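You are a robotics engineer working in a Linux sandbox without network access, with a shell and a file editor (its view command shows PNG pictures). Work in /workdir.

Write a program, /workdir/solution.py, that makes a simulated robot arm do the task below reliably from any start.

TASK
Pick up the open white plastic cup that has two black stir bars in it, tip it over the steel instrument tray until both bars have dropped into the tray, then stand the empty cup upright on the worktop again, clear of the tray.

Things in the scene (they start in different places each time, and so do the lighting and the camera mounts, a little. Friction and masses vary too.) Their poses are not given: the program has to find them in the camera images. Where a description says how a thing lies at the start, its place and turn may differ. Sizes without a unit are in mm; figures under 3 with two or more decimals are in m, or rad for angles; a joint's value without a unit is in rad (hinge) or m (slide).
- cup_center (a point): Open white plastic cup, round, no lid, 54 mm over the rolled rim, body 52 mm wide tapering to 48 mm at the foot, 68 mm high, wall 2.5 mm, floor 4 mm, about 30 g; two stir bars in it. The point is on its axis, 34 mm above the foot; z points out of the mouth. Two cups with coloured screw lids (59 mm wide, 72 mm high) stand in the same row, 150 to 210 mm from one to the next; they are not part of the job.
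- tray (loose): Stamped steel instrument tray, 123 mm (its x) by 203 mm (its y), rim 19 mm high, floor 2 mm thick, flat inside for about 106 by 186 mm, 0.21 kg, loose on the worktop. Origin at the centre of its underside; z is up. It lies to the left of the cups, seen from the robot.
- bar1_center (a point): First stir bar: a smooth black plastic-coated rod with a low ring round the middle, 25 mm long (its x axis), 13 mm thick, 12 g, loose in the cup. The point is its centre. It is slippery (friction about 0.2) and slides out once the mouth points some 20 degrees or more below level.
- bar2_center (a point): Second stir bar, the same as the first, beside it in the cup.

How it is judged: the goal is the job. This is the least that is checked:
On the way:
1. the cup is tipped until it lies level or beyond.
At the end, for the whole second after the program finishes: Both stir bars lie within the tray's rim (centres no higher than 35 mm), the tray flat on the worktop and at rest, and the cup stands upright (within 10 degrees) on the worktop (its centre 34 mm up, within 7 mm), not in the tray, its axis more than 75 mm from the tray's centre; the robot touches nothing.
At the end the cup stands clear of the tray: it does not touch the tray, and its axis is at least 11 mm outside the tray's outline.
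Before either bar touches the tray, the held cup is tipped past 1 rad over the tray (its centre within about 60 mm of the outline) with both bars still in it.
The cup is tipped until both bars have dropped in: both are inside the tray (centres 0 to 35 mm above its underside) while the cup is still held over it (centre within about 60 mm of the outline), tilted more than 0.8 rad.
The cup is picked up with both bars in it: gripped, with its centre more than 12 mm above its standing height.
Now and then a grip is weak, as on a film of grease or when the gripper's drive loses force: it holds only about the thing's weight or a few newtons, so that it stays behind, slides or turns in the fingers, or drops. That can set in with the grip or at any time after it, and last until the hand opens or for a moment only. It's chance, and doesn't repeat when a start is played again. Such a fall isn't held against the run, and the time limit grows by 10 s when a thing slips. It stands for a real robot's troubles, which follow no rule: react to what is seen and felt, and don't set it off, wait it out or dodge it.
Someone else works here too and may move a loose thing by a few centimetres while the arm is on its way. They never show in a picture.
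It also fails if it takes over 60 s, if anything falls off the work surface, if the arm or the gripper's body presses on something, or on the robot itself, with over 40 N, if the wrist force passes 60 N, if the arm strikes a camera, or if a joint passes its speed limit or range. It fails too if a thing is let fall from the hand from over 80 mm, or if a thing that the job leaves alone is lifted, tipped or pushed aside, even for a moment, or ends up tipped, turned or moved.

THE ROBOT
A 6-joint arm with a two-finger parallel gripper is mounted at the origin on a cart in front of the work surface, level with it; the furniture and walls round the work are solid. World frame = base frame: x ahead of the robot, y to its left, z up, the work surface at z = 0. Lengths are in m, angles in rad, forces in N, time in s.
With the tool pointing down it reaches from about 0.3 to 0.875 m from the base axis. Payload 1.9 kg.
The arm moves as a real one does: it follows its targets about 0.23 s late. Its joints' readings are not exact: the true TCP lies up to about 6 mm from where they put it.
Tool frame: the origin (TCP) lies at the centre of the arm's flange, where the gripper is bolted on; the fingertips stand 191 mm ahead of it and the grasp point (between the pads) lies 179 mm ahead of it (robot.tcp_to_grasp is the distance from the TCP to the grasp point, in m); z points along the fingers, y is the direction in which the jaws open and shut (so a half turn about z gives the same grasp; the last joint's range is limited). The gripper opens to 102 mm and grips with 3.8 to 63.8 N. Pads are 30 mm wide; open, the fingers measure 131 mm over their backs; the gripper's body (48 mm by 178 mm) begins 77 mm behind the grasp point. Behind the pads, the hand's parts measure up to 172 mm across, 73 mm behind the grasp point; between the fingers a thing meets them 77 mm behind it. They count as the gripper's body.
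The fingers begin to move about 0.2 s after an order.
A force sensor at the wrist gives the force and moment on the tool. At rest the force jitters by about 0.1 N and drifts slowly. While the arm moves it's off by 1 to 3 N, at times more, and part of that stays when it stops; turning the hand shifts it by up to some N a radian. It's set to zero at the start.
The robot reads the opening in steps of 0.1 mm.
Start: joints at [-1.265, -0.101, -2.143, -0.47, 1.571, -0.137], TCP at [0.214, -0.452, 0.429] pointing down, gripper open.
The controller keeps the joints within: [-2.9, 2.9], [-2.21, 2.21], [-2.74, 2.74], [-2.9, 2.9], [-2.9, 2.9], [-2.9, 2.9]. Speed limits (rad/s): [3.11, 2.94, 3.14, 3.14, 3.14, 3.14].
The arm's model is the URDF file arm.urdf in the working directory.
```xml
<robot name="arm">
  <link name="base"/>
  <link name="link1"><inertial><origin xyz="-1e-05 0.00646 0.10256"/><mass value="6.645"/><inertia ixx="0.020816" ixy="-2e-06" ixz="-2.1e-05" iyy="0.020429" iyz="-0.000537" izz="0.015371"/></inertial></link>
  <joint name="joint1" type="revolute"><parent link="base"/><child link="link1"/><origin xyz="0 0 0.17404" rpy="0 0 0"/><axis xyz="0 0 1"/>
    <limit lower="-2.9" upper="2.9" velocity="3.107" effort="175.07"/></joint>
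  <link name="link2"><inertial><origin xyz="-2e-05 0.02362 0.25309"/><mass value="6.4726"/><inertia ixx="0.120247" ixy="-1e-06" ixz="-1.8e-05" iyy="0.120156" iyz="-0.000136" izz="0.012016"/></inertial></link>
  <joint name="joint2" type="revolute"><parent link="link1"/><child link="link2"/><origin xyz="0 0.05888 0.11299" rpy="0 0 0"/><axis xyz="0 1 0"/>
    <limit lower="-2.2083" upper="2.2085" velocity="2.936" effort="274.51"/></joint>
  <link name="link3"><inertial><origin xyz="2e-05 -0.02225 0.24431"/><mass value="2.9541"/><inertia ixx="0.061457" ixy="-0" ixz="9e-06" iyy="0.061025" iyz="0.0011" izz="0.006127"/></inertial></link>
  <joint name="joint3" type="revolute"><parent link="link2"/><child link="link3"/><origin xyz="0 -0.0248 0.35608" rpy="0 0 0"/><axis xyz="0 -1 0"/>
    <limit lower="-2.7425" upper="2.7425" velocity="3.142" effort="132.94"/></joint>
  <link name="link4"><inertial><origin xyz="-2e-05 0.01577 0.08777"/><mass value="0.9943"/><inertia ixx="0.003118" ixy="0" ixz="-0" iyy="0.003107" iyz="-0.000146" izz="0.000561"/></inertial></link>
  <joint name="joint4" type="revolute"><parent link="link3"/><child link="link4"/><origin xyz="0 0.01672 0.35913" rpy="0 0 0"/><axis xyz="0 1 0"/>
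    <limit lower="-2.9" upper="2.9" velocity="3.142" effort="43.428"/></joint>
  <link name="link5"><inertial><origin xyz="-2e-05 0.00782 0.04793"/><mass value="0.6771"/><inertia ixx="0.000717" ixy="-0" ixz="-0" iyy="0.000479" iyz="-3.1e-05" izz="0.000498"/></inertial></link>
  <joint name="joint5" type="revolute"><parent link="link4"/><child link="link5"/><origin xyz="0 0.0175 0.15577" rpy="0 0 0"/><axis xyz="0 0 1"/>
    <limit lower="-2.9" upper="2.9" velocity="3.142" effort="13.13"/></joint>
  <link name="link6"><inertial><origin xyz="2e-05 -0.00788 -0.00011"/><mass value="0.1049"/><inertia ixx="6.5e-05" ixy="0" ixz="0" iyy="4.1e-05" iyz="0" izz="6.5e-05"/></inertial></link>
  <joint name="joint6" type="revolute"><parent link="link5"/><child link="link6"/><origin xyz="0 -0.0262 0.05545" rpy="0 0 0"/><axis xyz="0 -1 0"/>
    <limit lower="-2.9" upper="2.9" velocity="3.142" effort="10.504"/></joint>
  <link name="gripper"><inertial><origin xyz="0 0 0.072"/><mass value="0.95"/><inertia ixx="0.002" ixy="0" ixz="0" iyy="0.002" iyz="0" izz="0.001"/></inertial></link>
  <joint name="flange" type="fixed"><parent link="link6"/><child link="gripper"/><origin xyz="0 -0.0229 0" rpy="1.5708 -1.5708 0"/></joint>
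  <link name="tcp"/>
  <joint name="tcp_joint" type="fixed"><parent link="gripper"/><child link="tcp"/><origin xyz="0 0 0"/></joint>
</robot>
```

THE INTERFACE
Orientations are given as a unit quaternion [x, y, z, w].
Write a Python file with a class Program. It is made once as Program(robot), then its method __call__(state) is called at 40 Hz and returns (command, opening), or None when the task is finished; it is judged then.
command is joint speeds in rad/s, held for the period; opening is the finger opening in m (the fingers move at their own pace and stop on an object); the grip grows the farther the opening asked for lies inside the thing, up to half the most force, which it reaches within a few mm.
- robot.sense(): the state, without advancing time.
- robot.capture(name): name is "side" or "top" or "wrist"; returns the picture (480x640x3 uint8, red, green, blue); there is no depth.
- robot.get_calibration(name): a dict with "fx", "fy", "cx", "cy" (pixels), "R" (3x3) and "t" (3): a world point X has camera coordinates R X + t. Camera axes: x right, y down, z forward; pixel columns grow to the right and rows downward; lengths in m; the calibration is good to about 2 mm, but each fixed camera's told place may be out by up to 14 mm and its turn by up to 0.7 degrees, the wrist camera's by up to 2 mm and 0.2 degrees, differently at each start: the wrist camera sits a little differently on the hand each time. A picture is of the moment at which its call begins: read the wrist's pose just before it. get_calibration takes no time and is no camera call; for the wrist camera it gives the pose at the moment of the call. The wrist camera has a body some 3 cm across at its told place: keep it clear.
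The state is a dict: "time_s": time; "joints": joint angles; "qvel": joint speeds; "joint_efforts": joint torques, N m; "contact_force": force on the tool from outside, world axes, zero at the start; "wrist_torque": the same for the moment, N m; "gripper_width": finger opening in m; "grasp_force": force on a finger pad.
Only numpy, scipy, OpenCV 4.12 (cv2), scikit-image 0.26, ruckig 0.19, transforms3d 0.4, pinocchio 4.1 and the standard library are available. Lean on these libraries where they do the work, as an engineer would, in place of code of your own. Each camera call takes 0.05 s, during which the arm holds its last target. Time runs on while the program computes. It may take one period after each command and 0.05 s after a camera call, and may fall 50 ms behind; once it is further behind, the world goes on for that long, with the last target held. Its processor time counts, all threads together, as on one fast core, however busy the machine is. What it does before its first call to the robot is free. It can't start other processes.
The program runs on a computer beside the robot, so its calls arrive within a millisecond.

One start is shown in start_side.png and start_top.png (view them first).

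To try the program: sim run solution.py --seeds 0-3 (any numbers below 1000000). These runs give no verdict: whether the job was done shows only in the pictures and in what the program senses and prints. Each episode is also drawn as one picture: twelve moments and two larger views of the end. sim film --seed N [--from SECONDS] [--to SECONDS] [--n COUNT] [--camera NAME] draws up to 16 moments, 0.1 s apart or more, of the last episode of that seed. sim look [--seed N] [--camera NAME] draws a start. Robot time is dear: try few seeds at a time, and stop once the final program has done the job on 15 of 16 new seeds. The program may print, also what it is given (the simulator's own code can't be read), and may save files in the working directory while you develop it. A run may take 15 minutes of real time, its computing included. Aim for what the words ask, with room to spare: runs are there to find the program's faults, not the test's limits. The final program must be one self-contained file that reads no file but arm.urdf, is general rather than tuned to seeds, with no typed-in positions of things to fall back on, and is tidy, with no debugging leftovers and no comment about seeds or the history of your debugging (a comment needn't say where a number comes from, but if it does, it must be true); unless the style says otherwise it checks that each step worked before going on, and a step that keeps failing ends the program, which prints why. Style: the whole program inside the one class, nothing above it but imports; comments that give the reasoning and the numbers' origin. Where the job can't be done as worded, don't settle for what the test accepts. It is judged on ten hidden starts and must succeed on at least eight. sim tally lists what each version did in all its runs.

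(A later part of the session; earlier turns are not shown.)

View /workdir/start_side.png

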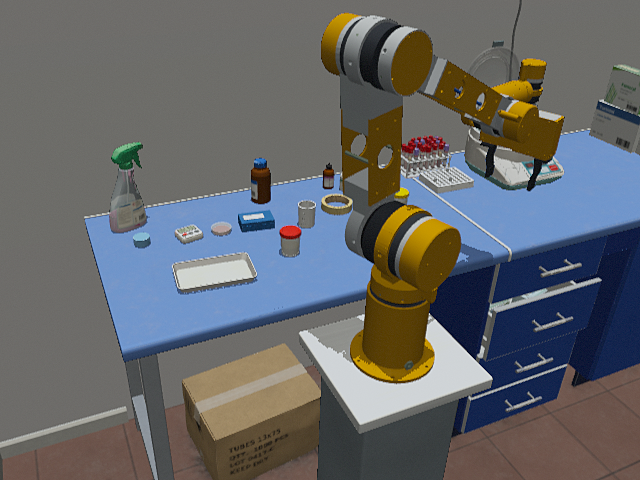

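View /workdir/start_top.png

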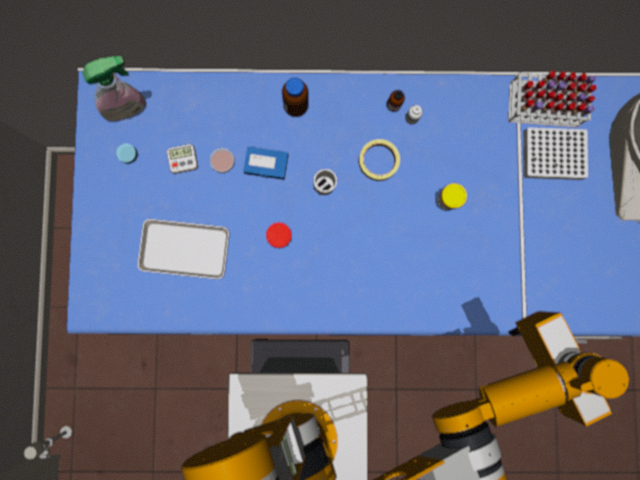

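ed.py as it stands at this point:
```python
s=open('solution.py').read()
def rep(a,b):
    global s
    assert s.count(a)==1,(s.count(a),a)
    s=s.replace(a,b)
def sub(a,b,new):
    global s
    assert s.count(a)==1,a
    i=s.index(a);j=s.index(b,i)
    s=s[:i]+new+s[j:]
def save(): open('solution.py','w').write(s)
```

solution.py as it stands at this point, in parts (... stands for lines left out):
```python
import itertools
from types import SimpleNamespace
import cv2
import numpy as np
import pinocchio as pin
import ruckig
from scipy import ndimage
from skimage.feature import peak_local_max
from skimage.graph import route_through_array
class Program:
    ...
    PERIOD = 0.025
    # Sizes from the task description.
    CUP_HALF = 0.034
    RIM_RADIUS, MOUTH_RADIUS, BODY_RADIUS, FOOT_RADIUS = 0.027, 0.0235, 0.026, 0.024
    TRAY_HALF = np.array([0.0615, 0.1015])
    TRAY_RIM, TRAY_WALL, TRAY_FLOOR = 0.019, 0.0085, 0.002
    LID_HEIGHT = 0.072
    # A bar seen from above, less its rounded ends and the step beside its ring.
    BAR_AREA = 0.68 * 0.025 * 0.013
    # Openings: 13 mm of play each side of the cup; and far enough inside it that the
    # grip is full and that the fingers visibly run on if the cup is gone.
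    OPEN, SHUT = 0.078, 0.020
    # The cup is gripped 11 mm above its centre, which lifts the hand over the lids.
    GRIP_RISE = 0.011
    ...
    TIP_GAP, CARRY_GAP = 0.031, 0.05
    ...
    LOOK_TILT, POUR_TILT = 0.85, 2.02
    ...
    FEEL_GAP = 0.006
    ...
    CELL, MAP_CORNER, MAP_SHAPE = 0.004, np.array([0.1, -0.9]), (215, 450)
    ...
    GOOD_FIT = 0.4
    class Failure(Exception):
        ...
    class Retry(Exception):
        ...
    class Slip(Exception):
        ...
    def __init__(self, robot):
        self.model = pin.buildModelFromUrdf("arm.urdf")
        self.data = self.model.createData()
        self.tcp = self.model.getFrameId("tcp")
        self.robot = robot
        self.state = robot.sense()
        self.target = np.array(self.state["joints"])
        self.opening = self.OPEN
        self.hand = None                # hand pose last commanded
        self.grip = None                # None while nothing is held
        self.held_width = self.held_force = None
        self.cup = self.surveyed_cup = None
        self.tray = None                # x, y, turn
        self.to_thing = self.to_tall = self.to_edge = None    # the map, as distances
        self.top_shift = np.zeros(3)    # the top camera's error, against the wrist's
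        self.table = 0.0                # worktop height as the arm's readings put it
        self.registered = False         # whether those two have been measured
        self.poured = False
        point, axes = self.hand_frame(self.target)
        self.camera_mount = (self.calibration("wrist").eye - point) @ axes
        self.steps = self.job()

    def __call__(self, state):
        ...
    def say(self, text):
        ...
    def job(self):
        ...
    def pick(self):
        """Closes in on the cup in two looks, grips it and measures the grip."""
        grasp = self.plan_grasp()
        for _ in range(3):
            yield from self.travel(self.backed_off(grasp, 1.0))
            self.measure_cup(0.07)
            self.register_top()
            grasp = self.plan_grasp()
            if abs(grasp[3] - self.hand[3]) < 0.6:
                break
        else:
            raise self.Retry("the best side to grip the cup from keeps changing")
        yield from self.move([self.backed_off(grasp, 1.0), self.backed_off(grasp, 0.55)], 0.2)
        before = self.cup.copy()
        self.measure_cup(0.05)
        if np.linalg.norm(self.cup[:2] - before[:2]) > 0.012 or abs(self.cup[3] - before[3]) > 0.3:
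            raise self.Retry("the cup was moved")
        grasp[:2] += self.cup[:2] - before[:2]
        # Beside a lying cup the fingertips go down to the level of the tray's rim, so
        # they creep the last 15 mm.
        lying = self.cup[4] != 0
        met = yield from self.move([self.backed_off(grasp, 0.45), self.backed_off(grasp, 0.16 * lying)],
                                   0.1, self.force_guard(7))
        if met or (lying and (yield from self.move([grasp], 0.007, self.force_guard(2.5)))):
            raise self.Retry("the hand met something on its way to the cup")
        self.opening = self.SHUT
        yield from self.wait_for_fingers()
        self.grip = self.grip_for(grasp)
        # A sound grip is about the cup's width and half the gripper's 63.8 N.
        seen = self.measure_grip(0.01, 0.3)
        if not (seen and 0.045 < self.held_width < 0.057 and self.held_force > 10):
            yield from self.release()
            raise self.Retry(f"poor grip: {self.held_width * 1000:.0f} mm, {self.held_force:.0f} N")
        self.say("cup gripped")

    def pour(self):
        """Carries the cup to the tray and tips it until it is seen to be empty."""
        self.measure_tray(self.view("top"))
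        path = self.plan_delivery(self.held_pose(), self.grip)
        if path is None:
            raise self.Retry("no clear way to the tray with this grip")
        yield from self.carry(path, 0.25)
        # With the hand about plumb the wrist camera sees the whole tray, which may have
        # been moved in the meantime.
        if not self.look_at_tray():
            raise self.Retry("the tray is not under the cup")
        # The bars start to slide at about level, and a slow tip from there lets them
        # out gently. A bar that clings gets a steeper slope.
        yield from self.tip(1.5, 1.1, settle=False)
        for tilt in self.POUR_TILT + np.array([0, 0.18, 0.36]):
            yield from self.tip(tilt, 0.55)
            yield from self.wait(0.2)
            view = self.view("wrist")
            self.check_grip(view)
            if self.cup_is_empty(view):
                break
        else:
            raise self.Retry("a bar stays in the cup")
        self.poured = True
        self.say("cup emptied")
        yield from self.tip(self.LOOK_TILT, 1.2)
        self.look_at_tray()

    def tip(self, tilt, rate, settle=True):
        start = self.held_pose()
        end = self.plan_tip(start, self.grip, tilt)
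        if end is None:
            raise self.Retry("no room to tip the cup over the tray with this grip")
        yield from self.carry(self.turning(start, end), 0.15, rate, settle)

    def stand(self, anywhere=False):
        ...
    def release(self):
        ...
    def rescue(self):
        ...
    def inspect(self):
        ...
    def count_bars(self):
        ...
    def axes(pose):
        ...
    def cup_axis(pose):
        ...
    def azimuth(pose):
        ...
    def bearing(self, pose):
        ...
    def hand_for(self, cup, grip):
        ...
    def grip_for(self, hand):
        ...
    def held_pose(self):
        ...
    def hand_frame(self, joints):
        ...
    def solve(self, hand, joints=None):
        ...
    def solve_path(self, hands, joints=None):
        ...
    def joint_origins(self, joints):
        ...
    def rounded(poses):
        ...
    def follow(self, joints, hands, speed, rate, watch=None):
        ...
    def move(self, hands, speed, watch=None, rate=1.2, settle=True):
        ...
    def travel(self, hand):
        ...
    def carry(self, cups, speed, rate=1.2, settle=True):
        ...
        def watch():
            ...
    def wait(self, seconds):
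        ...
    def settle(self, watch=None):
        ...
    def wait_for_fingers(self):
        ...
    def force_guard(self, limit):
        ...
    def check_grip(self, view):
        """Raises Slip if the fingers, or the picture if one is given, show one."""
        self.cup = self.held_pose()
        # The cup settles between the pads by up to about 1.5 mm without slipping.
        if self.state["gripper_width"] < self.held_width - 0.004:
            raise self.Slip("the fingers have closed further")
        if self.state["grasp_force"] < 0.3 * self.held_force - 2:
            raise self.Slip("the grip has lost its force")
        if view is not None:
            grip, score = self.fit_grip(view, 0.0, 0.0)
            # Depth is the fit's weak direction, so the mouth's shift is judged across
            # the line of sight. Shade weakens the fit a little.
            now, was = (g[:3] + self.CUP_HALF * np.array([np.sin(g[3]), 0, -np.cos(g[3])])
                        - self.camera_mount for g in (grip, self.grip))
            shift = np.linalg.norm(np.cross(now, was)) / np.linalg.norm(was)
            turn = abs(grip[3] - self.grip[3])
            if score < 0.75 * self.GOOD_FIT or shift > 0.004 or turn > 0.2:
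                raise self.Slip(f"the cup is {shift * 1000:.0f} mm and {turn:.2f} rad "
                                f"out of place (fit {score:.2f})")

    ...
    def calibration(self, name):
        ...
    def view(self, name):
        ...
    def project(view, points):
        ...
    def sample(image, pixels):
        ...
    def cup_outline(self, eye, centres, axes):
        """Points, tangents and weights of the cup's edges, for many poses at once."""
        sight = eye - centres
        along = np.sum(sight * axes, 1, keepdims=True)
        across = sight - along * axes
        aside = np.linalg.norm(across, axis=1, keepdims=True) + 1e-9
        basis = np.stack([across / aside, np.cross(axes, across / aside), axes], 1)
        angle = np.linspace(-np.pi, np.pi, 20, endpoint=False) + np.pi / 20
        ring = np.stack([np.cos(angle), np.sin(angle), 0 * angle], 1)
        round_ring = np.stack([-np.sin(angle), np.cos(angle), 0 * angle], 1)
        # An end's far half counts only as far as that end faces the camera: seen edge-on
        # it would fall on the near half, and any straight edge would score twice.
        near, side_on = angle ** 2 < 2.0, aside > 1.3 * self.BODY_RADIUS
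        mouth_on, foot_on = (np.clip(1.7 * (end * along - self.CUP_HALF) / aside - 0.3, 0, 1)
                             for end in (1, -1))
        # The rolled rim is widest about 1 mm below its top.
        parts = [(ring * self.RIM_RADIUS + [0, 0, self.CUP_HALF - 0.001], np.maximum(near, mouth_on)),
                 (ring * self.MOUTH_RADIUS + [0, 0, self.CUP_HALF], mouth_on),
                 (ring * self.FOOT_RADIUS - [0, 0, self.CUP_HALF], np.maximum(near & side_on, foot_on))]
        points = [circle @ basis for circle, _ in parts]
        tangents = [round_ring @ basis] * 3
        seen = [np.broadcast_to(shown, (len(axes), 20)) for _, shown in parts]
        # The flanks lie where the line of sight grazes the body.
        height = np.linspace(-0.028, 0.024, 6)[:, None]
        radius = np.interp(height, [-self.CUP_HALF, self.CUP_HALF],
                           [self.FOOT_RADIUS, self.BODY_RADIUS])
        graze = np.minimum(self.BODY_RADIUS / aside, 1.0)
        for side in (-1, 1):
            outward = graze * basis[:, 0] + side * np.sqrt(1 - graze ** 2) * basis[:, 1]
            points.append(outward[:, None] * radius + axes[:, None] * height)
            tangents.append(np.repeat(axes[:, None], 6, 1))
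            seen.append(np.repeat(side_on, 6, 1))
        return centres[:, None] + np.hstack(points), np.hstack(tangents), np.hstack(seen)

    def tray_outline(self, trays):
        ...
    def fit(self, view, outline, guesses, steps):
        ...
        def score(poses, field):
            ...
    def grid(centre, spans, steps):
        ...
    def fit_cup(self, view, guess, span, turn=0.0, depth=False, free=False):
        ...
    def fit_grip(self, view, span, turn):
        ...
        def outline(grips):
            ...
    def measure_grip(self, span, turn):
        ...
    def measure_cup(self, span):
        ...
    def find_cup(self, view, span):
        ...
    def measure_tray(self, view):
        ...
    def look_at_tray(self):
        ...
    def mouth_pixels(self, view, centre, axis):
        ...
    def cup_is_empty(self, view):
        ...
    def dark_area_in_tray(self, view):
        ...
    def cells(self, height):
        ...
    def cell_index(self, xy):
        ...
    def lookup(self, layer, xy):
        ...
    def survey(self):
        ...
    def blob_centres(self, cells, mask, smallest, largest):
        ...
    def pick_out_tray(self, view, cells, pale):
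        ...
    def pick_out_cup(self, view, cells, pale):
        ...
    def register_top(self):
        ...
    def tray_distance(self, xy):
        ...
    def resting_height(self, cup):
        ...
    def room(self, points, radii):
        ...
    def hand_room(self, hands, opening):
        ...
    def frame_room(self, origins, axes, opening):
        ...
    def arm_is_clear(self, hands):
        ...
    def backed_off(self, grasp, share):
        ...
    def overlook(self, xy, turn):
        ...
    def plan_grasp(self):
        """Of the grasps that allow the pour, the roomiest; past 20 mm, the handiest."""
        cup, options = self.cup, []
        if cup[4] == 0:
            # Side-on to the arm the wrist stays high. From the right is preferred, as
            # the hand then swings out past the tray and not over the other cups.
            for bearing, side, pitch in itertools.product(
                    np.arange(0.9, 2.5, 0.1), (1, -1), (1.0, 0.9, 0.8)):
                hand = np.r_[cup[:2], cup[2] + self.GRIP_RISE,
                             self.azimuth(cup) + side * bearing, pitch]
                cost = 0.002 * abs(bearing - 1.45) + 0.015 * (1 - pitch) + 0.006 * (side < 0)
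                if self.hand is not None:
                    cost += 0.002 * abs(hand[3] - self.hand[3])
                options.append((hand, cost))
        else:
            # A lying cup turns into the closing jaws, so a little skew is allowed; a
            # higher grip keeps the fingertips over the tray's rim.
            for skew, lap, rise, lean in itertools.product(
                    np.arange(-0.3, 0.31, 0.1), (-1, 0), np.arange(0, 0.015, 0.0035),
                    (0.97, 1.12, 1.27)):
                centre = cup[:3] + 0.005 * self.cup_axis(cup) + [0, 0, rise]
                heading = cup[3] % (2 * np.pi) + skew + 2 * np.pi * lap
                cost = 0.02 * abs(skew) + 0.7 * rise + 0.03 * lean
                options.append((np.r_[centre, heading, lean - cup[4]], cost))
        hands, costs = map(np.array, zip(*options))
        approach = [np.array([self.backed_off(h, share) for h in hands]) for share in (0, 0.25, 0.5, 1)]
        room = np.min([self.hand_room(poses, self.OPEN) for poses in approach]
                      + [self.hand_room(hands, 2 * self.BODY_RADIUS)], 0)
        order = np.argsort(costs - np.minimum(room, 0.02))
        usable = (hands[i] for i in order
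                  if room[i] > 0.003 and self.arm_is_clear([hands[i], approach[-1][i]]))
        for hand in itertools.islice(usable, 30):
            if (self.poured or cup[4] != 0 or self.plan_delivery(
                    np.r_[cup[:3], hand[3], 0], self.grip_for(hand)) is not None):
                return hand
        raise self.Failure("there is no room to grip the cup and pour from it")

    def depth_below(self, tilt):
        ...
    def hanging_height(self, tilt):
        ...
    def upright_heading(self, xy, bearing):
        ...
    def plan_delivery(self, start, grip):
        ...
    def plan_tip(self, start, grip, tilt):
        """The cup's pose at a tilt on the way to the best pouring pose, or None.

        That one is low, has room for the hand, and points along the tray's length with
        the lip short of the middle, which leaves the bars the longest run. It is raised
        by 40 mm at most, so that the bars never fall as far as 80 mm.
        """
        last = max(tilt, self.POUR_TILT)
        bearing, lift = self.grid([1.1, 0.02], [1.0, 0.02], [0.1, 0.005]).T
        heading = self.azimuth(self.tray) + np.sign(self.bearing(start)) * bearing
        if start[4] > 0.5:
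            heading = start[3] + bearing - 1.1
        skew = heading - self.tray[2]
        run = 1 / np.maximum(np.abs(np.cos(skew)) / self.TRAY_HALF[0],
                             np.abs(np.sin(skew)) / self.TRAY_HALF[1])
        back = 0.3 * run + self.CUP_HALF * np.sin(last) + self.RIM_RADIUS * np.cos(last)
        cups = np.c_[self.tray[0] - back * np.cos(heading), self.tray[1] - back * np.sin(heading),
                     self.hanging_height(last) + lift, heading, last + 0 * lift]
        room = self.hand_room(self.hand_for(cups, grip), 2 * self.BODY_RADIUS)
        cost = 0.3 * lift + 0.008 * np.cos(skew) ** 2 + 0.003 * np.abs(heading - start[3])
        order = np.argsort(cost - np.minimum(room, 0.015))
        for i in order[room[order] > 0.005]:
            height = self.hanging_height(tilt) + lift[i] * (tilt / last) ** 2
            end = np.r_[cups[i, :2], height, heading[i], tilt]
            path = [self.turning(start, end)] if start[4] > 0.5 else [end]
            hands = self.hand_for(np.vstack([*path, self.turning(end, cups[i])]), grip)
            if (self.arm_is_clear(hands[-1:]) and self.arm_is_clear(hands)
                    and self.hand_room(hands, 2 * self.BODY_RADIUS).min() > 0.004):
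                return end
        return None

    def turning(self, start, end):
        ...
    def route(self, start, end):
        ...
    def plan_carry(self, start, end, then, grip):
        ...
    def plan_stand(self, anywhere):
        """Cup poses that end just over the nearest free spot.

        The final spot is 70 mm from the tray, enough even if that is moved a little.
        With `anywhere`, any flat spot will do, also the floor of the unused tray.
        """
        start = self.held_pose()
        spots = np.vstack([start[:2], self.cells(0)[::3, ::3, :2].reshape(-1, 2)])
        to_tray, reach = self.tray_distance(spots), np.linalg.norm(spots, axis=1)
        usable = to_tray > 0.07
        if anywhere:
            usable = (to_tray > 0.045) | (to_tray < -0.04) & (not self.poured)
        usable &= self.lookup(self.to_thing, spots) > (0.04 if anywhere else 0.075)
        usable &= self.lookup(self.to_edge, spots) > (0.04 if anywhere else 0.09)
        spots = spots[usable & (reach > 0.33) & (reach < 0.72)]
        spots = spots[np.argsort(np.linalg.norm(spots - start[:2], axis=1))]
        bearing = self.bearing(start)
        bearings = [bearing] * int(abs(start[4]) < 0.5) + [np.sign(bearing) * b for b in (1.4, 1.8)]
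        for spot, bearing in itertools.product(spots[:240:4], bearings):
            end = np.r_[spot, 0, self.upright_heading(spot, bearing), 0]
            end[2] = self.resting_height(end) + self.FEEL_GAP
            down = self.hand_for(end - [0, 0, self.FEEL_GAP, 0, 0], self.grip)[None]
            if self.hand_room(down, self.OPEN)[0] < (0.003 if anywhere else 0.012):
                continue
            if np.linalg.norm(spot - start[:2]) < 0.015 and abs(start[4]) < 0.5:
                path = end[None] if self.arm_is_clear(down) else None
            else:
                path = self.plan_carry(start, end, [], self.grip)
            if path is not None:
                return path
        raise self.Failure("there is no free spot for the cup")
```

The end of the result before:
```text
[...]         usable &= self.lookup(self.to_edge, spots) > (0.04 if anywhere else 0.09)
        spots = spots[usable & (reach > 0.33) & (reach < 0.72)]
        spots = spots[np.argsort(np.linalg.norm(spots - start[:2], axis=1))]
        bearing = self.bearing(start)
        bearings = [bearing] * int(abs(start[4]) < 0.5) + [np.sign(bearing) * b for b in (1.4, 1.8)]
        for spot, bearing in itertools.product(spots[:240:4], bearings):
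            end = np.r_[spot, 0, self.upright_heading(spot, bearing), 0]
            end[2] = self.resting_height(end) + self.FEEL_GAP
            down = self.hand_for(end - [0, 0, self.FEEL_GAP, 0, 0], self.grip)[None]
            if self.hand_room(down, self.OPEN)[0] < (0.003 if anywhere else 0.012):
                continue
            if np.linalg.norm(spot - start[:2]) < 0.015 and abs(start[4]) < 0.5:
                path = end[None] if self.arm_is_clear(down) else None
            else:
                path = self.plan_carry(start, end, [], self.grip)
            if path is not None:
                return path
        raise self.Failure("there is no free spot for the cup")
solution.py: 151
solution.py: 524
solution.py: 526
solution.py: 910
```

```bash
cd /workdir; python - <<'E'
from ed import *
rep("        self.poured = False\n","        self.tray_used = False          # bars may lie in the tray\n        self.poured = False             # the cup has been seen empty over the tray\n")
rep("        yield from self.tip(1.5, 1.1, settle=False)\n","        yield from self.tip(1.5, 1.1, settle=False)\n        self.tray_used = True\n")
rep("(to_tray < -0.04) & (not self.poured)","((to_tray < -0.04) & (not self.tray_used))")
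rep('''        met = yield from self.move([self.backed_off(grasp, 0.45), self.backed_off(grasp, 0.16 * lying)],
                                   0.1, self.force_guard(7))
''','''        descent = [self.backed_off(grasp, share) for share in (0.45, 0.16 * lying)]
        met = yield from self.move(descent, 0.1, self.force_guard(7))
''')
rep('''            raise self.Retry(f"poor grip: {self.held_width * 1000:.0f} mm, {self.held_force:.0f} N")''','''            raise self.Retry(f"poor grip ({self.held_width:.3f} m, {self.held_force:.0f} N)")''')
sub("        parts = [(ring","        points = [circle",'''        top = np.array([0, 0, self.CUP_HALF])
        parts = [(ring * self.RIM_RADIUS + top - [0, 0, 0.001], np.maximum(near, mouth_on)),
                 (ring * self.MOUTH_RADIUS + top, mouth_on),
                 (ring * self.FOOT_RADIUS - top, np.maximum(near & side_on, foot_on))]
''')
rep('''        approach = [np.array([self.backed_off(h, share) for h in hands]) for share in (0, 0.25, 0.5, 1)]''','''        approach = [np.array([self.backed_off(hand, share) for hand in hands])
                    for share in (0, 0.25, 0.5, 1)]''')
rep("    # A bar seen from above, less its rounded ends and the step beside its ring.","    # Seen from above, a bar fills about 0.68 of its bounding box (measured in pictures).")
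rep('''        if start[4] > 0.5:
            heading = start[3] + bearing - 1.1
''','''        tipped = start[4] > 0.5
        if tipped:    # the search centres on the heading that the cup already has
            heading = start[3] + bearing - bearing.mean()
''')
rep("if start[4] > 0.5 else [end]","if tipped else [end]")
rep('''        cost = 0.3 * lift + 0.008''','''        # Costs are in metres of room given up, as in the choice of a grasp.
        cost = 0.3 * lift + 0.008''')
rep('''        hands, costs = map(np.array, zip(*options))
''','''        # The costs are weighed against room, so they are in metres.
        hands, costs = map(np.array, zip(*options))
''')
rep("# Costs are in metres of room given up, as in the choice of a grasp.","# As for the grasp, the costs are in metres of room.")
rep('''    def tip(self, tilt, rate, settle=True):
''','''    def tip(self, tilt, rate, settle=True):
        """Turns the cup over the tray to a tilt, with no joint faster than `rate`."""
''')
rep('''        """Raises Slip if the fingers, or the picture if one is given, show one."""
''','''        """Notes where the cup is; raises Slip if the fingers or a picture show one."""
''')
save()
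E
sed -n 325,640p solution.py
```

```bash
cd /workdir; sed -n 640,835p solution.py
```

```text
            joints = np.array([self.azimuth(hand), 0.4, -1.9, -0.73, 1.57, -self.bearing(hand)])
        axes = self.axes(hand)
        goal = pin.SE3(axes, hand[:3] - axes[:, 2] * self.robot.tcp_to_grasp)
        for _ in range(25):
            pin.framesForwardKinematics(self.model, self.data, joints)
            error = pin.log6(self.data.oMf[self.tcp].actInv(goal)).vector
            if np.abs(error).max() < 2e-5:
                # Keeps off the stops, the straight elbow and the wrist's singularity.
                low = [-2.8, -2.1, -2.66, -2.2, 0.2, -2.86]
                high = [2.8, 2.1, -0.45, 1.7, 2.84, 2.86]
                return joints if np.all((joints > low) & (joints < high)) else None
            jac = pin.computeFrameJacobian(self.model, self.data, joints, self.tcp)
            step = np.linalg.solve(jac.T @ jac + 1e-5 * np.eye(6), jac.T @ error)
            joints = joints + step / max(1.0, np.abs(step).max() / 0.5)
        return None

    def solve_path(self, hands, joints=None):
        path = []
        for hand in hands:
            joints = self.solve(hand, joints)
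            if joints is None:
                return None
            path.append(joints)
        return np.array(path)

    def joint_origins(self, joints):
        pin.forwardKinematics(self.model, self.data, np.asarray(joints))
        return np.array([self.data.oMi[i].translation for i in range(1, 7)])

    # ------------------------------------------------------------------- motion

    @staticmethod
    def rounded(poses):
        """Resamples a polyline of poses every 6 mm (or 0.04 rad) and rounds its corners."""
        poses = np.array(poses, float)
        legs = np.linalg.norm(np.diff(poses, axis=0) * [1, 1, 1, 0.15, 0.15], axis=1)
        along = np.r_[0, np.cumsum(legs + 1e-9)]
        samples = np.linspace(0, along[-1], max(int(along[-1] / 0.006), 8))
        path = np.stack([np.interp(samples, along, column) for column in poses.T], 1)
        # Odd reflection leaves the two ends where they are.
        path = np.pad(path, ((6, 6), (0, 0)), "reflect", reflect_type="odd")
        return ndimage.gaussian_filter1d(path, 1.5, axis=0)[6:-6]

    def follow(self, joints, hands, speed, rate, watch=None):
        """Runs along a path within a hand speed and a joint rate, with smooth ramps.
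        Returns True if watch() cut the run short."""
        legs = np.maximum(np.abs(np.diff(joints, axis=0)).max(1) / rate,
                          np.linalg.norm(np.diff(hands[:, :3], axis=0), axis=1) / speed)
        along = np.r_[0, np.cumsum(legs + 1e-6)]
        request, profile = ruckig.InputParameter(1), ruckig.Trajectory(1)
        request.target_position = [along[-1]]
        request.max_velocity, request.max_acceleration, request.max_jerk = [1.0], [3.0], [20.0]
        ruckig.Ruckig(1).calculate(request, profile)
        table = np.hstack([joints, hands]).T
        for time in np.arange(self.PERIOD, profile.duration + self.PERIOD, self.PERIOD):
            if watch is not None and watch():
                return True
            place = profile.at_time(min(time, profile.duration))[0][0]
            row = np.array([np.interp(place, along, column) for column in table])
            self.hand = row[6:]
            yield np.clip((row[:6] - self.target) / self.PERIOD, -2.4, 2.4)
        return False

    def move(self, hands, speed, watch=None, rate=1.2, settle=True):
        """Moves the hand through poses. Returns True if watch() stopped it."""
        hands = self.rounded([self.hand, *hands])
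        joints = self.solve_path(hands, self.target)
        if joints is None:
            raise self.Failure("a move leaves the arm's range")
        stopped = yield from self.follow(joints, hands, speed, rate, watch)
        if stopped:
            # The target runs ahead of the arm: take it back to where the arm was.
            nearest = np.argmin(np.linalg.norm(joints - self.state["joints"], axis=1))
            self.hand = hands[nearest]
            for _ in range(4):
                yield np.clip((joints[nearest] - self.target) / self.PERIOD, -1.0, 1.0)
        if settle:
            yield from self.settle(None if stopped else watch)
        return stopped

    def travel(self, hand):
        """Moves the empty hand in joint space, over the cups and round tall things."""
        if self.hand is not None and self.hand[2] < 0.11:
            yield from self.move([np.r_[self.hand[:2], 0.11, self.hand[3:]]], 0.2, settle=False)
        self.opening = self.OPEN
        goal = self.solve(hand)
        # Leaning the shoulder back on the way lifts the hand and draws it in.
        arch = np.outer(np.sin(np.linspace(0, np.pi, 24)), [0, -1, 0, 0, 0, 0])
        ways = []
        for lean in (0.0, 0.15, 0.3, 0.5):
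            joints = np.linspace(self.target, goal, 24) + lean * arch
            points, axes = map(np.array, zip(*map(self.hand_frame, joints)))
            ways.append((min(self.frame_room(points, axes, self.OPEN).min(), 0.02), joints, points))
        room, joints, points = max(ways, key=lambda way: way[0])
        if room <= 0:
            raise self.Failure("no clear way for the empty hand")
        yield from self.follow(joints, np.c_[points, np.tile(hand[3:], (24, 1))], 0.5, 1.7)
        yield from self.settle()

    def carry(self, cups, speed, rate=1.2, settle=True):
        """Moves the held cup through poses, feeling and watching it on the way."""
        forces = []

        def watch():
            # Motion shifts the force reading by up to 3 N; a knock is far quicker. So is
            # lifting off the worktop, which is over in the first 0.6 s.
            forces.append(np.array(self.state["contact_force"]))
            if len(forces) > 24 and np.linalg.norm(forces[-1] - forces[-6]) > 8:
                raise self.Slip("the cup has met something")
            # A picture halts the target for two periods, so only every eighth has one.
            self.check_grip(self.view("wrist") if len(forces) % 8 == 0 else None)

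        yield from self.move(self.hand_for(cups, self.grip), speed, watch, rate, settle)

    def wait(self, seconds):
        for _ in range(round(seconds / self.PERIOD)):
            yield np.zeros(6)

    def settle(self, watch=None):
        """Waits until the lagging arm has caught up with its target."""
        for _ in range(32):
            if np.abs(self.state["joints"] - self.target).max() < 0.004:
                return
            if watch is not None and watch():
                return
            yield np.zeros(6)

    def wait_for_fingers(self):
        yield from self.wait(0.3)
        for _ in range(15):
            width = self.state["gripper_width"]
            yield from self.wait(0.1)
            if abs(self.state["gripper_width"] - width) < 0.0003:
                return

    def force_guard(self, limit):
        """A watch for contact. It works on the change, as the sensor's zero wanders."""
        start = np.array(self.state["contact_force"])
        return lambda: np.linalg.norm(self.state["contact_force"] - start) > limit

    def check_grip(self, view):
        """Notes where the cup is; raises Slip if the fingers or a picture show one."""
        self.cup = self.held_pose()
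        # The cup settles between the pads by up to about 1.5 mm without slipping.
        if self.state["gripper_width"] < self.held_width - 0.004:
            raise self.Slip("the fingers have closed further")
        if self.state["grasp_force"] < 0.3 * self.held_force - 2:
            raise self.Slip("the grip has lost its force")
        if view is not None:
            grip, score = self.fit_grip(view, 0.0, 0.0)
            # Depth is the fit's weak direction, so the mouth's shift is judged across
            # the line of sight. Shade weakens the fit a little.
            now, was = (g[:3] + self.CUP_HALF * np.array([np.sin(g[3]), 0, -np.cos(g[3])])
                        - self.camera_mount for g in (grip, self.grip))
            shift = np.linalg.norm(np.cross(now, was)) / np.linalg.norm(was)
            turn = abs(grip[3] - self.grip[3])
            if score < 0.75 * self.GOOD_FIT or shift > 0.004 or turn > 0.2:
                raise self.Slip(f"the cup is {shift * 1000:.0f} mm and {turn:.2f} rad "
                                f"out of place (fit {score:.2f})")

    # ------------------------------------------------------------------- vision

    def calibration(self, name):
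        told = self.robot.get_calibration(name)
        rotation = np.array(told["R"])
        eye = -rotation.T @ told["t"] + (self.top_shift if name == "top" else 0.0)
        return SimpleNamespace(rotation=rotation, eye=eye,
                               focal=np.array([told["fx"], told["fy"]]),
                               centre=np.array([told["cx"], told["cy"]]))

    def view(self, name):
        view = self.calibration(name)
        view.joints = self.robot.sense()["joints"]
        view.image = self.robot.capture(name)
        return view

    @staticmethod
    def project(view, points):
        local = (points - view.eye) @ view.rotation.T
        return local[..., :2] / np.maximum(local[..., 2:], 0.01) * view.focal + view.centre

    @staticmethod
    def sample(image, pixels):
        pixels = pixels.astype(np.float32)
        return cv2.remap(image, pixels[..., 0], pixels[..., 1], cv2.INTER_LINEAR)

    def cup_outline(self, eye, centres, axes):
        """Points, tangents and weights of the cup's edges, for many poses at once."""
        sight = eye - centres
        along = np.sum(sight * axes, 1, keepdims=True)
        across = sight - along * axes
        aside = np.linalg.norm(across, axis=1, keepdims=True) + 1e-9
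        basis = np.stack([across / aside, np.cross(axes, across / aside), axes], 1)
        angle = np.linspace(-np.pi, np.pi, 20, endpoint=False) + np.pi / 20
        ring = np.stack([np.cos(angle), np.sin(angle), 0 * angle], 1)
        round_ring = np.stack([-np.sin(angle), np.cos(angle), 0 * angle], 1)
        # An end's far half counts only as far as that end faces the camera: seen edge-on
        # it would fall on the near half, and any straight edge would score twice.
        near, side_on = angle ** 2 < 2.0, aside > 1.3 * self.BODY_RADIUS
        mouth_on, foot_on = (np.clip(1.7 * (end * along - self.CUP_HALF) / aside - 0.3, 0, 1)
                             for end in (1, -1))
        # The rolled rim is widest about 1 mm below its top.
        top = np.array([0, 0, self.CUP_HALF])
        parts = [(ring * self.RIM_RADIUS + top - [0, 0, 0.001], np.maximum(near, mouth_on)),
                 (ring * self.MOUTH_RADIUS + top, mouth_on),
                 (ring * self.FOOT_RADIUS - top, np.maximum(near & side_on, foot_on))]
        points = [circle @ basis for circle, _ in parts]
        tangents = [round_ring @ basis] * 3
        seen = [np.broadcast_to(shown, (len(axes), 20)) for _, shown in parts]
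        # The flanks lie where the line of sight grazes the body.
        height = np.linspace(-0.028, 0.024, 6)[:, None]
        radius = np.interp(height, [-self.CUP_HALF, self.CUP_HALF],
                           [self.FOOT_RADIUS, self.BODY_RADIUS])
        graze = np.minimum(self.BODY_RADIUS / aside, 1.0)
        for side in (-1, 1):
            outward = graze * basis[:, 0] + side * np.sqrt(1 - graze ** 2) * basis[:, 1]
            points.append(outward[:, None] * radius + axes[:, None] * height)
            tangents.append(np.repeat(axes[:, None], 6, 1))
            seen.append(np.repeat(side_on, 6, 1))
        return centres[:, None] + np.hstack(points), np.hstack(tangents), np.hstack(seen)

    def tray_outline(self, trays):
        """The same for the straight parts of the tray's rim and of its floor's edge."""
        run = np.linspace(-0.75, 0.75, 7)
        edges = [np.r_[wide + 1j * long * run, wide * run + 1j * long] * sign
                 for wide, long in (self.TRAY_HALF, self.TRAY_HALF - self.TRAY_WALL)
                 for sign in (1, -1)]
        turn = np.exp(1j * trays[:, 2:])
        points = np.concatenate(edges) * turn + trays[:, :1] + 1j * trays[:, 1:2]
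        tangents = np.tile(np.repeat([1j, 1], 7), 4) * turn
        flat = np.zeros(points.shape)
        height = self.table + np.repeat([self.TRAY_RIM, self.TRAY_FLOOR], 28)
        return (np.stack([points.real, points.imag, flat + height], -1),
                np.stack([tangents.real, tangents.imag, flat], -1), flat == 0)

    def fit(self, view, outline, guesses, steps):
        """Finds the pose whose outline lies best on the picture's edges.

        The guesses are ranked on blurred edges, and the best few climb by pattern
        search with shrinking steps and blur. Returns the pose and its score.
        """
        guesses, steps = np.atleast_2d(guesses), np.array(steps)
        spread = outline(guesses[::len(guesses) // 101 + 1])[0].reshape(-1, 3)
        pixels = self.project(view, spread)
        low = np.clip(pixels.min(0) - 30, 0, [600, 440]).astype(int)
        high = np.clip(pixels.max(0) + 30, low + 40, [640, 480]).astype(int)
        crop = view.image[low[1]:high[1], low[0]:high[0]].astype(np.float32)
        crop = cv2.GaussianBlur(crop, (0, 0), 0.7)
        dx, dy = (cv2.Sobel(crop, -1, *order, scale=0.125) for order in ((1, 0), (0, 1)))
        xx, yy, xy = (cv2.transform(p, np.ones((1, 3))) for p in (dx * dx, dy * dy, dx * dy))
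        # Edge direction as a doubled angle, so that light-on-dark equals dark-on-light.
        # Strength levels off, so that faint edges in shadow count almost as much.
        strength = np.sqrt(xx + yy) + 1e-6
        edges = np.dstack([yy - xx, -2 * xy]) / (strength * (strength + 5.0))[..., None]
        scale = view.focal[0] / np.linalg.norm(spread.mean(0) - view.eye)

        def score(poses, field):
            points, tangents, seen = outline(poses)
            at = self.project(view, points)
            way = self.project(view, points + 0.001 * tangents) - at
            u, v = way[..., 0], way[..., 1]
            found = self.sample(field, at - low)
            match = found[..., 0] * (u * u - v * v) + found[..., 1] * 2 * u * v
            # Between a mean and a sum, so that a pose gains nothing by showing few edges.
            total = np.sum(seen * match / (u * u + v * v + 1e-9), 1)
            return total / (seen.sum(1) ** 0.7 * 56 ** 0.3)

        moves = np.array(list(itertools.product(*[(0, -s, s) if s else (0,) for s in steps])))
        poses = guesses
        for share, keep in ((0.5, 12), (0.25, 4), (0.12, 2), (0.06, 1)):
            field = cv2.GaussianBlur(edges, (0, 0), max(0.5, 0.8 * share * steps.max(
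                initial=0, where=steps < 0.02) * scale))
            batches = np.array_split(poses, len(poses) // 4000 + 1)
            scores = np.concatenate([score(batch, field) for batch in batches])
            poses = poses[np.argsort(-scores)[:keep]]
            for _ in range(3):
                tries = poses[:, None] + share * moves
                scores = score(tries.reshape(-1, len(steps)), field).reshape(len(poses), -1)
                poses = tries[np.arange(len(poses)), scores.argmax(1)]
        return poses[0], scores.max()

    @staticmethod
    def grid(centre, spans, steps):
        offsets = [step * np.arange(-round(span / step), round(span / step) + 1) if step else [0]
                   for span, step in zip(spans, steps)]
        return centre + np.stack(np.meshgrid(*offsets), -1).reshape(-1, len(offsets))

    def fit_cup(self, view, guess, span, turn=0.0, depth=False, free=False):
        """Fits a cup pose within a span of the guess; turn is the span of its heading.
        With `depth`, its height is fitted too, and the tilt of a lying cup.
        With `free`, places taken by other things are left out: lids are round too."""
        lying = guess[4] != 0
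        steps = [0.006, 0.006, 0.006 * depth, 0.26 * lying, 0.15 * lying * depth]
        guesses = self.grid(guess, [span, span, 0, turn, 0], steps)
        if free:
            guesses = np.vstack([guess, guesses[self.lookup(self.to_thing, guesses[:, :2]) > 0.01]])
        return self.fit(view, lambda cups: self.cup_outline(
            view.eye, cups[:, :3], self.cup_axis(cups)), guesses, steps)

    def fit_grip(self, view, span, turn):
        """Fits the held cup. Between flat pads it can only slide and pivot in their plane."""
        point, axes = self.hand_frame(view.joints)

        def outline(grips):
            lean = grips[:, 3:]
            return self.cup_outline(view.eye, point + grips[:, :3] @ axes.T,
                                    np.sin(lean) * axes[:, 0] - np.cos(lean) * axes[:, 2])

        steps = [0.005, 0.002 * (span > 0), 0.005, 0.15]
        return self.fit(view, outline, self.grid(self.grip, [span, 0, span, turn], steps), steps)

    def measure_grip(self, span, turn):
        """Takes the cup's place in the hand anew. Returns whether it was seen there."""
        grip, score = self.fit_grip(self.view("wrist"), span, turn)
        self.held_width, self.held_force = self.state["gripper_width"], self.state["grasp_force"]
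        if score > self.GOOD_FIT:
```

```text
        if score > self.GOOD_FIT:
            self.grip = grip
        return score > self.GOOD_FIT

    def measure_cup(self, span):
        """Measures the cup from the wrist. Its size gives its height, which is wanted at
        the first look, and for a lying cup, which may be propped on the tray's wall."""
        view = self.view("wrist")
        # From straight above, a lying cup's two ends look alike, so both are tried.
        guesses = [self.cup, self.cup + [0, 0, 0, np.pi, 0]][:1 + (self.cup[4] != 0)]
        cup, score = max((self.fit_cup(view, guess, span, 0.5) for guess in guesses),
                         key=lambda found: found[1])
        if not self.registered or cup[4] != 0:
            sized, _ = self.fit_cup(view, cup, 0.0, depth=True)
            # A lying cup cannot be lower than what it lies on.
            if not self.registered or sized[2] > self.resting_height(cup):
                cup = sized
        if score < self.GOOD_FIT:
            raise self.Retry("the cup is not where it was")
        self.cup = cup

    def find_cup(self, view, span):
        """Searches for the cup standing where it was left, then for one that fell."""
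        upright = np.r_[self.cup[:2], 0, 0, 0]
        upright[2] = self.resting_height(upright)
        cup, score = self.fit_cup(view, upright, 0.03, free=True)
        if score < 0.55:
            lying = np.r_[self.cup[:2], 0, 0, np.pi / 2]
            lying[2] = self.resting_height(lying)
            cup, score = max(self.fit_cup(view, upright, span, free=True),
                             self.fit_cup(view, lying, span, np.pi, free=True),
                             key=lambda found: found[1])
        if score > self.GOOD_FIT:
            self.cup = np.r_[cup[:2], self.resting_height(cup), cup[3:]]
        return score > self.GOOD_FIT

    def measure_tray(self, view):
        """Updates the tray's pose if the view shows enough of its rim."""
        steps = [0.008, 0.008, 0.1]
        guesses = self.grid(self.tray, [0.064, 0.064, 0.3], steps)
        tray, score = self.fit(view, self.tray_outline, guesses, steps)
        # Half a tray can be fitted in the wrong place: a move needs the better evidence.
        moved = np.linalg.norm(tray[:2] - self.tray[:2]) > 0.01
        found = score > self.GOOD_FIT * (1.2 if moved else 0.9)
        if found:
            self.tray = tray
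        return found

    def look_at_tray(self):
        return self.measure_tray(self.view("wrist")) or self.measure_tray(self.view("top"))

    def mouth_pixels(self, view, centre, axis):
        """Brightness of what shows through the cup's mouth."""
        mouth = self.cup_outline(view.eye, centre[None], axis[None])[0][0, 20:40]
        mask = np.zeros(view.image.shape[:2], np.uint8)
        cv2.fillConvexPoly(mask, self.project(view, mouth).round().astype(np.int32), 1)
        return view.image[mask > 0].mean(1)

    def cup_is_empty(self, view):
        """A bar fills about a tenth of the mouth and is far darker than shaded plastic."""
        cup = self.held_pose()
        inside = self.mouth_pixels(view, cup[:3], self.cup_axis(cup))
        return np.mean(inside < 0.5 * np.percentile(inside, 40)) < 0.015

    def dark_area_in_tray(self, view):
        """Area of black in the tray, on a 1 mm grid at the height of a bar's centre."""
        x, y = np.mgrid[-56:57, -96:97] * 0.001
        flat = (x + 1j * y) * np.exp(1j * self.tray[2]) + self.tray[0] + 1j * self.tray[1]
        points = np.dstack([flat.real, flat.imag, 0 * x + self.table + 0.0085])
        pixels = self.project(view, points)
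        grey = self.sample(view.image, pixels).mean(2)
        # The black fingers reach up to the row in which their tips show.
        point, axes = self.hand_frame(view.joints)
        tips = self.project(view, point + axes @ [0.018, 0, 0.014])[1]
        shown = np.all((pixels > 1) & (pixels < [638, tips]), 2)
        if not shown.any():
            return 0.0
        # Black must stand out from the tray as a whole and from any shadow round it.
        black, white = np.percentile(grey[shown], [0.3, 90])
        around = np.minimum(ndimage.grey_closing(grey, size=(27, 27)), black + 0.5 * white)
        dark = shown & (grey < black + 0.4 * (around - black)) & (black < 0.35 * white)
        dark = ndimage.binary_fill_holes(dark)    # glints
        return ndimage.binary_opening(dark, np.ones((5, 5))).sum() * 1e-6

    # ---------------------------------------------------------------------- map

    def cells(self, height):
        """World points of the map's cells. The map moves with the top camera's error."""
        xy = np.moveaxis(np.indices(self.MAP_SHAPE), 0, -1) * self.CELL
        xy = xy + self.MAP_CORNER + self.top_shift[:2]
        return np.dstack([xy, np.full(self.MAP_SHAPE, height)])

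    def cell_index(self, xy):
        return (xy - self.MAP_CORNER - self.top_shift[:2]) / self.CELL

    def lookup(self, layer, xy):
        return ndimage.map_coordinates(layer, np.moveaxis(self.cell_index(xy), -1, 0),
                                       order=1, mode="nearest")

    def survey(self):
        """Finds the tray, the cup and everything else in one picture from the top."""
        view = self.view("top")
        # At half a cup's height, a silhouette covers the footprint despite parallax.
        cells = self.cells(self.CUP_HALF)
        smooth = cv2.GaussianBlur(view.image.astype(np.float32), (0, 0), 0.8)
        red, green, blue = np.moveaxis(self.sample(smooth, self.project(view, cells)), 2, 0)
        # Colour ratios hold up in shadow; the worktop is the commonest colour in reach.
        total = red + green + blue + 10
        blueness, greenness = (blue - red) / total, (green - (red + blue) / 2) / total
        in_reach = (cells[..., 0] > 0.28) & (np.linalg.norm(cells[..., :2], axis=2) < 0.78)
        usual_blue, usual_green = np.median(blueness[in_reach]), np.median(greenness[in_reach])
        off_hue = np.abs(greenness - usual_green * blueness / usual_blue)
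        bare = (blueness > 0.45 * usual_blue) & (blueness < usual_blue + 0.1) & (off_hue < 0.02)
        pale = (blueness <= 0.45 * usual_blue) & (blueness > -0.13) & (np.abs(greenness) < 0.04)
        hull = cv2.convexHull(cv2.findNonZero(
            ndimage.binary_opening(bare, np.ones((5, 5))).astype(np.uint8)))
        worktop = cv2.fillConvexPoly(np.zeros(self.MAP_SHAPE, np.uint8), hull, 1) > 0
        pale = ndimage.binary_fill_holes(pale & worktop)
        self.pick_out_tray(view, cells, pale & in_reach)
        off_tray = self.tray_distance(cells[..., :2]) > 0.008
        self.pick_out_cup(view, cells, pale & in_reach & off_tray)
        # The cup's silhouette reaches from where its foot shows to where its rim does.
        off_cup = np.ones(self.MAP_SHAPE, bool)
        for height in (0.0, self.CUP_HALF, 2 * self.CUP_HALF):
            ray = np.r_[self.cup[:2], height] - view.eye
            shown_at = view.eye + ray * (self.CUP_HALF - view.eye[2]) / ray[2]
            off_cup &= np.linalg.norm(cells - shown_at, axis=2) > self.RIM_RADIUS + 0.005
        # The opening drops lines under 20 mm wide: seams, edge trim and colour fringes.
        things = ndimage.binary_fill_holes(~bare & worktop & off_tray & off_cup) & off_cup
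        things = ndimage.binary_opening(things, np.ones((5, 5)))
        # One picture gives no heights. The lidded cups are the tallest things in the
        # open; the bottles and racks along the wall are taken as too tall to pass over.
        labels = ndimage.label(things)[0]
        back = np.nonzero(worktop.any(1))[0].max()
        tall = things & np.isin(labels, labels[back - round(0.11 / self.CELL):])
        tall[back:] = True
        self.to_thing, self.to_tall, self.to_edge = (
            ndimage.distance_transform_edt(free) * self.CELL for free in (~things, ~tall, worktop))

    def blob_centres(self, cells, mask, smallest, largest):
        """Centres of the patches whose inscribed radius lies in a range."""
        radius = ndimage.distance_transform_edt(mask) * self.CELL
        peaks = peak_local_max(radius, min_distance=8, threshold_abs=smallest)
        return [cells[i, j, :2] for i, j in peaks if radius[i, j] < largest]

    def pick_out_tray(self, view, cells, pale):
        steps = [0.008, 0.008, 0.1]
        fits = [self.fit(view, self.tray_outline,
                         self.grid(np.r_[xy, 0], [0.048, 0.048, np.pi / 2], steps), steps)
                for xy in self.blob_centres(cells, pale, 0.045, 0.08)[:3]]
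        self.tray, score = max(fits, key=lambda found: found[1], default=(None, 0))
        if score < self.GOOD_FIT:
            raise self.Failure("no tray in the top picture")

    def pick_out_cup(self, view, cells, pale):
        """Of the pale patches of the cup's size, takes the round one with black in it."""
        best = 0.0
        for xy in self.blob_centres(cells, pale, 0.018, 0.038):
            cup, score = self.fit_cup(view, np.r_[xy, self.CUP_HALF, 0, 0], 0.012)
            darkest, lightest = np.percentile(
                self.mouth_pixels(view, cup[:3], self.cup_axis(cup)), [4, 90])
            merit = score * (1 - darkest / lightest)
            if merit > best:
                best, self.cup = merit, cup
        if best < 0.2:
            raise self.Failure("no open cup with bars in the top picture")
        self.surveyed_cup = self.cup.copy()

    def register_top(self):
        """Takes the worktop's height from the first wrist look at the cup, and shifts
        the top camera and its map so that they agree with the wrist on the cup."""
        if self.registered:
            return
        self.table = self.cup[2] - self.CUP_HALF
        seen, score = self.fit_cup(self.view("top"), self.cup, 0.036)
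        if score < self.GOOD_FIT:
            seen = self.surveyed_cup    # the hand hides it now
        self.top_shift[:2] = self.cup[:2] - seen[:2]
        self.tray[:2] += self.top_shift[:2]
        self.registered = True

    def tray_distance(self, xy):
        """Signed distance to the tray's outline, negative inside."""
        local = (xy - self.tray[:2]) @ [1, 1j] * np.exp(-1j * self.tray[2])
        beyond = np.abs(np.stack([local.real, local.imag], -1)) - self.TRAY_HALF
        return np.linalg.norm(np.maximum(beyond, 0), axis=-1) + np.minimum(beyond.max(-1), 0)

    def resting_height(self, cup):
        floor = self.table + self.TRAY_FLOOR * (self.tray_distance(cup[:2]) < 0)
        return floor + (self.CUP_HALF if cup[4] == 0 else self.BODY_RADIUS)

    # ----------------------------------------------------------------- planning

    def room(self, points, radii):
        """Distance from spheres to the mapped things, the tray's wall and the worktop."""
        xy, z = points[..., :2], points[..., 2] - self.table
```

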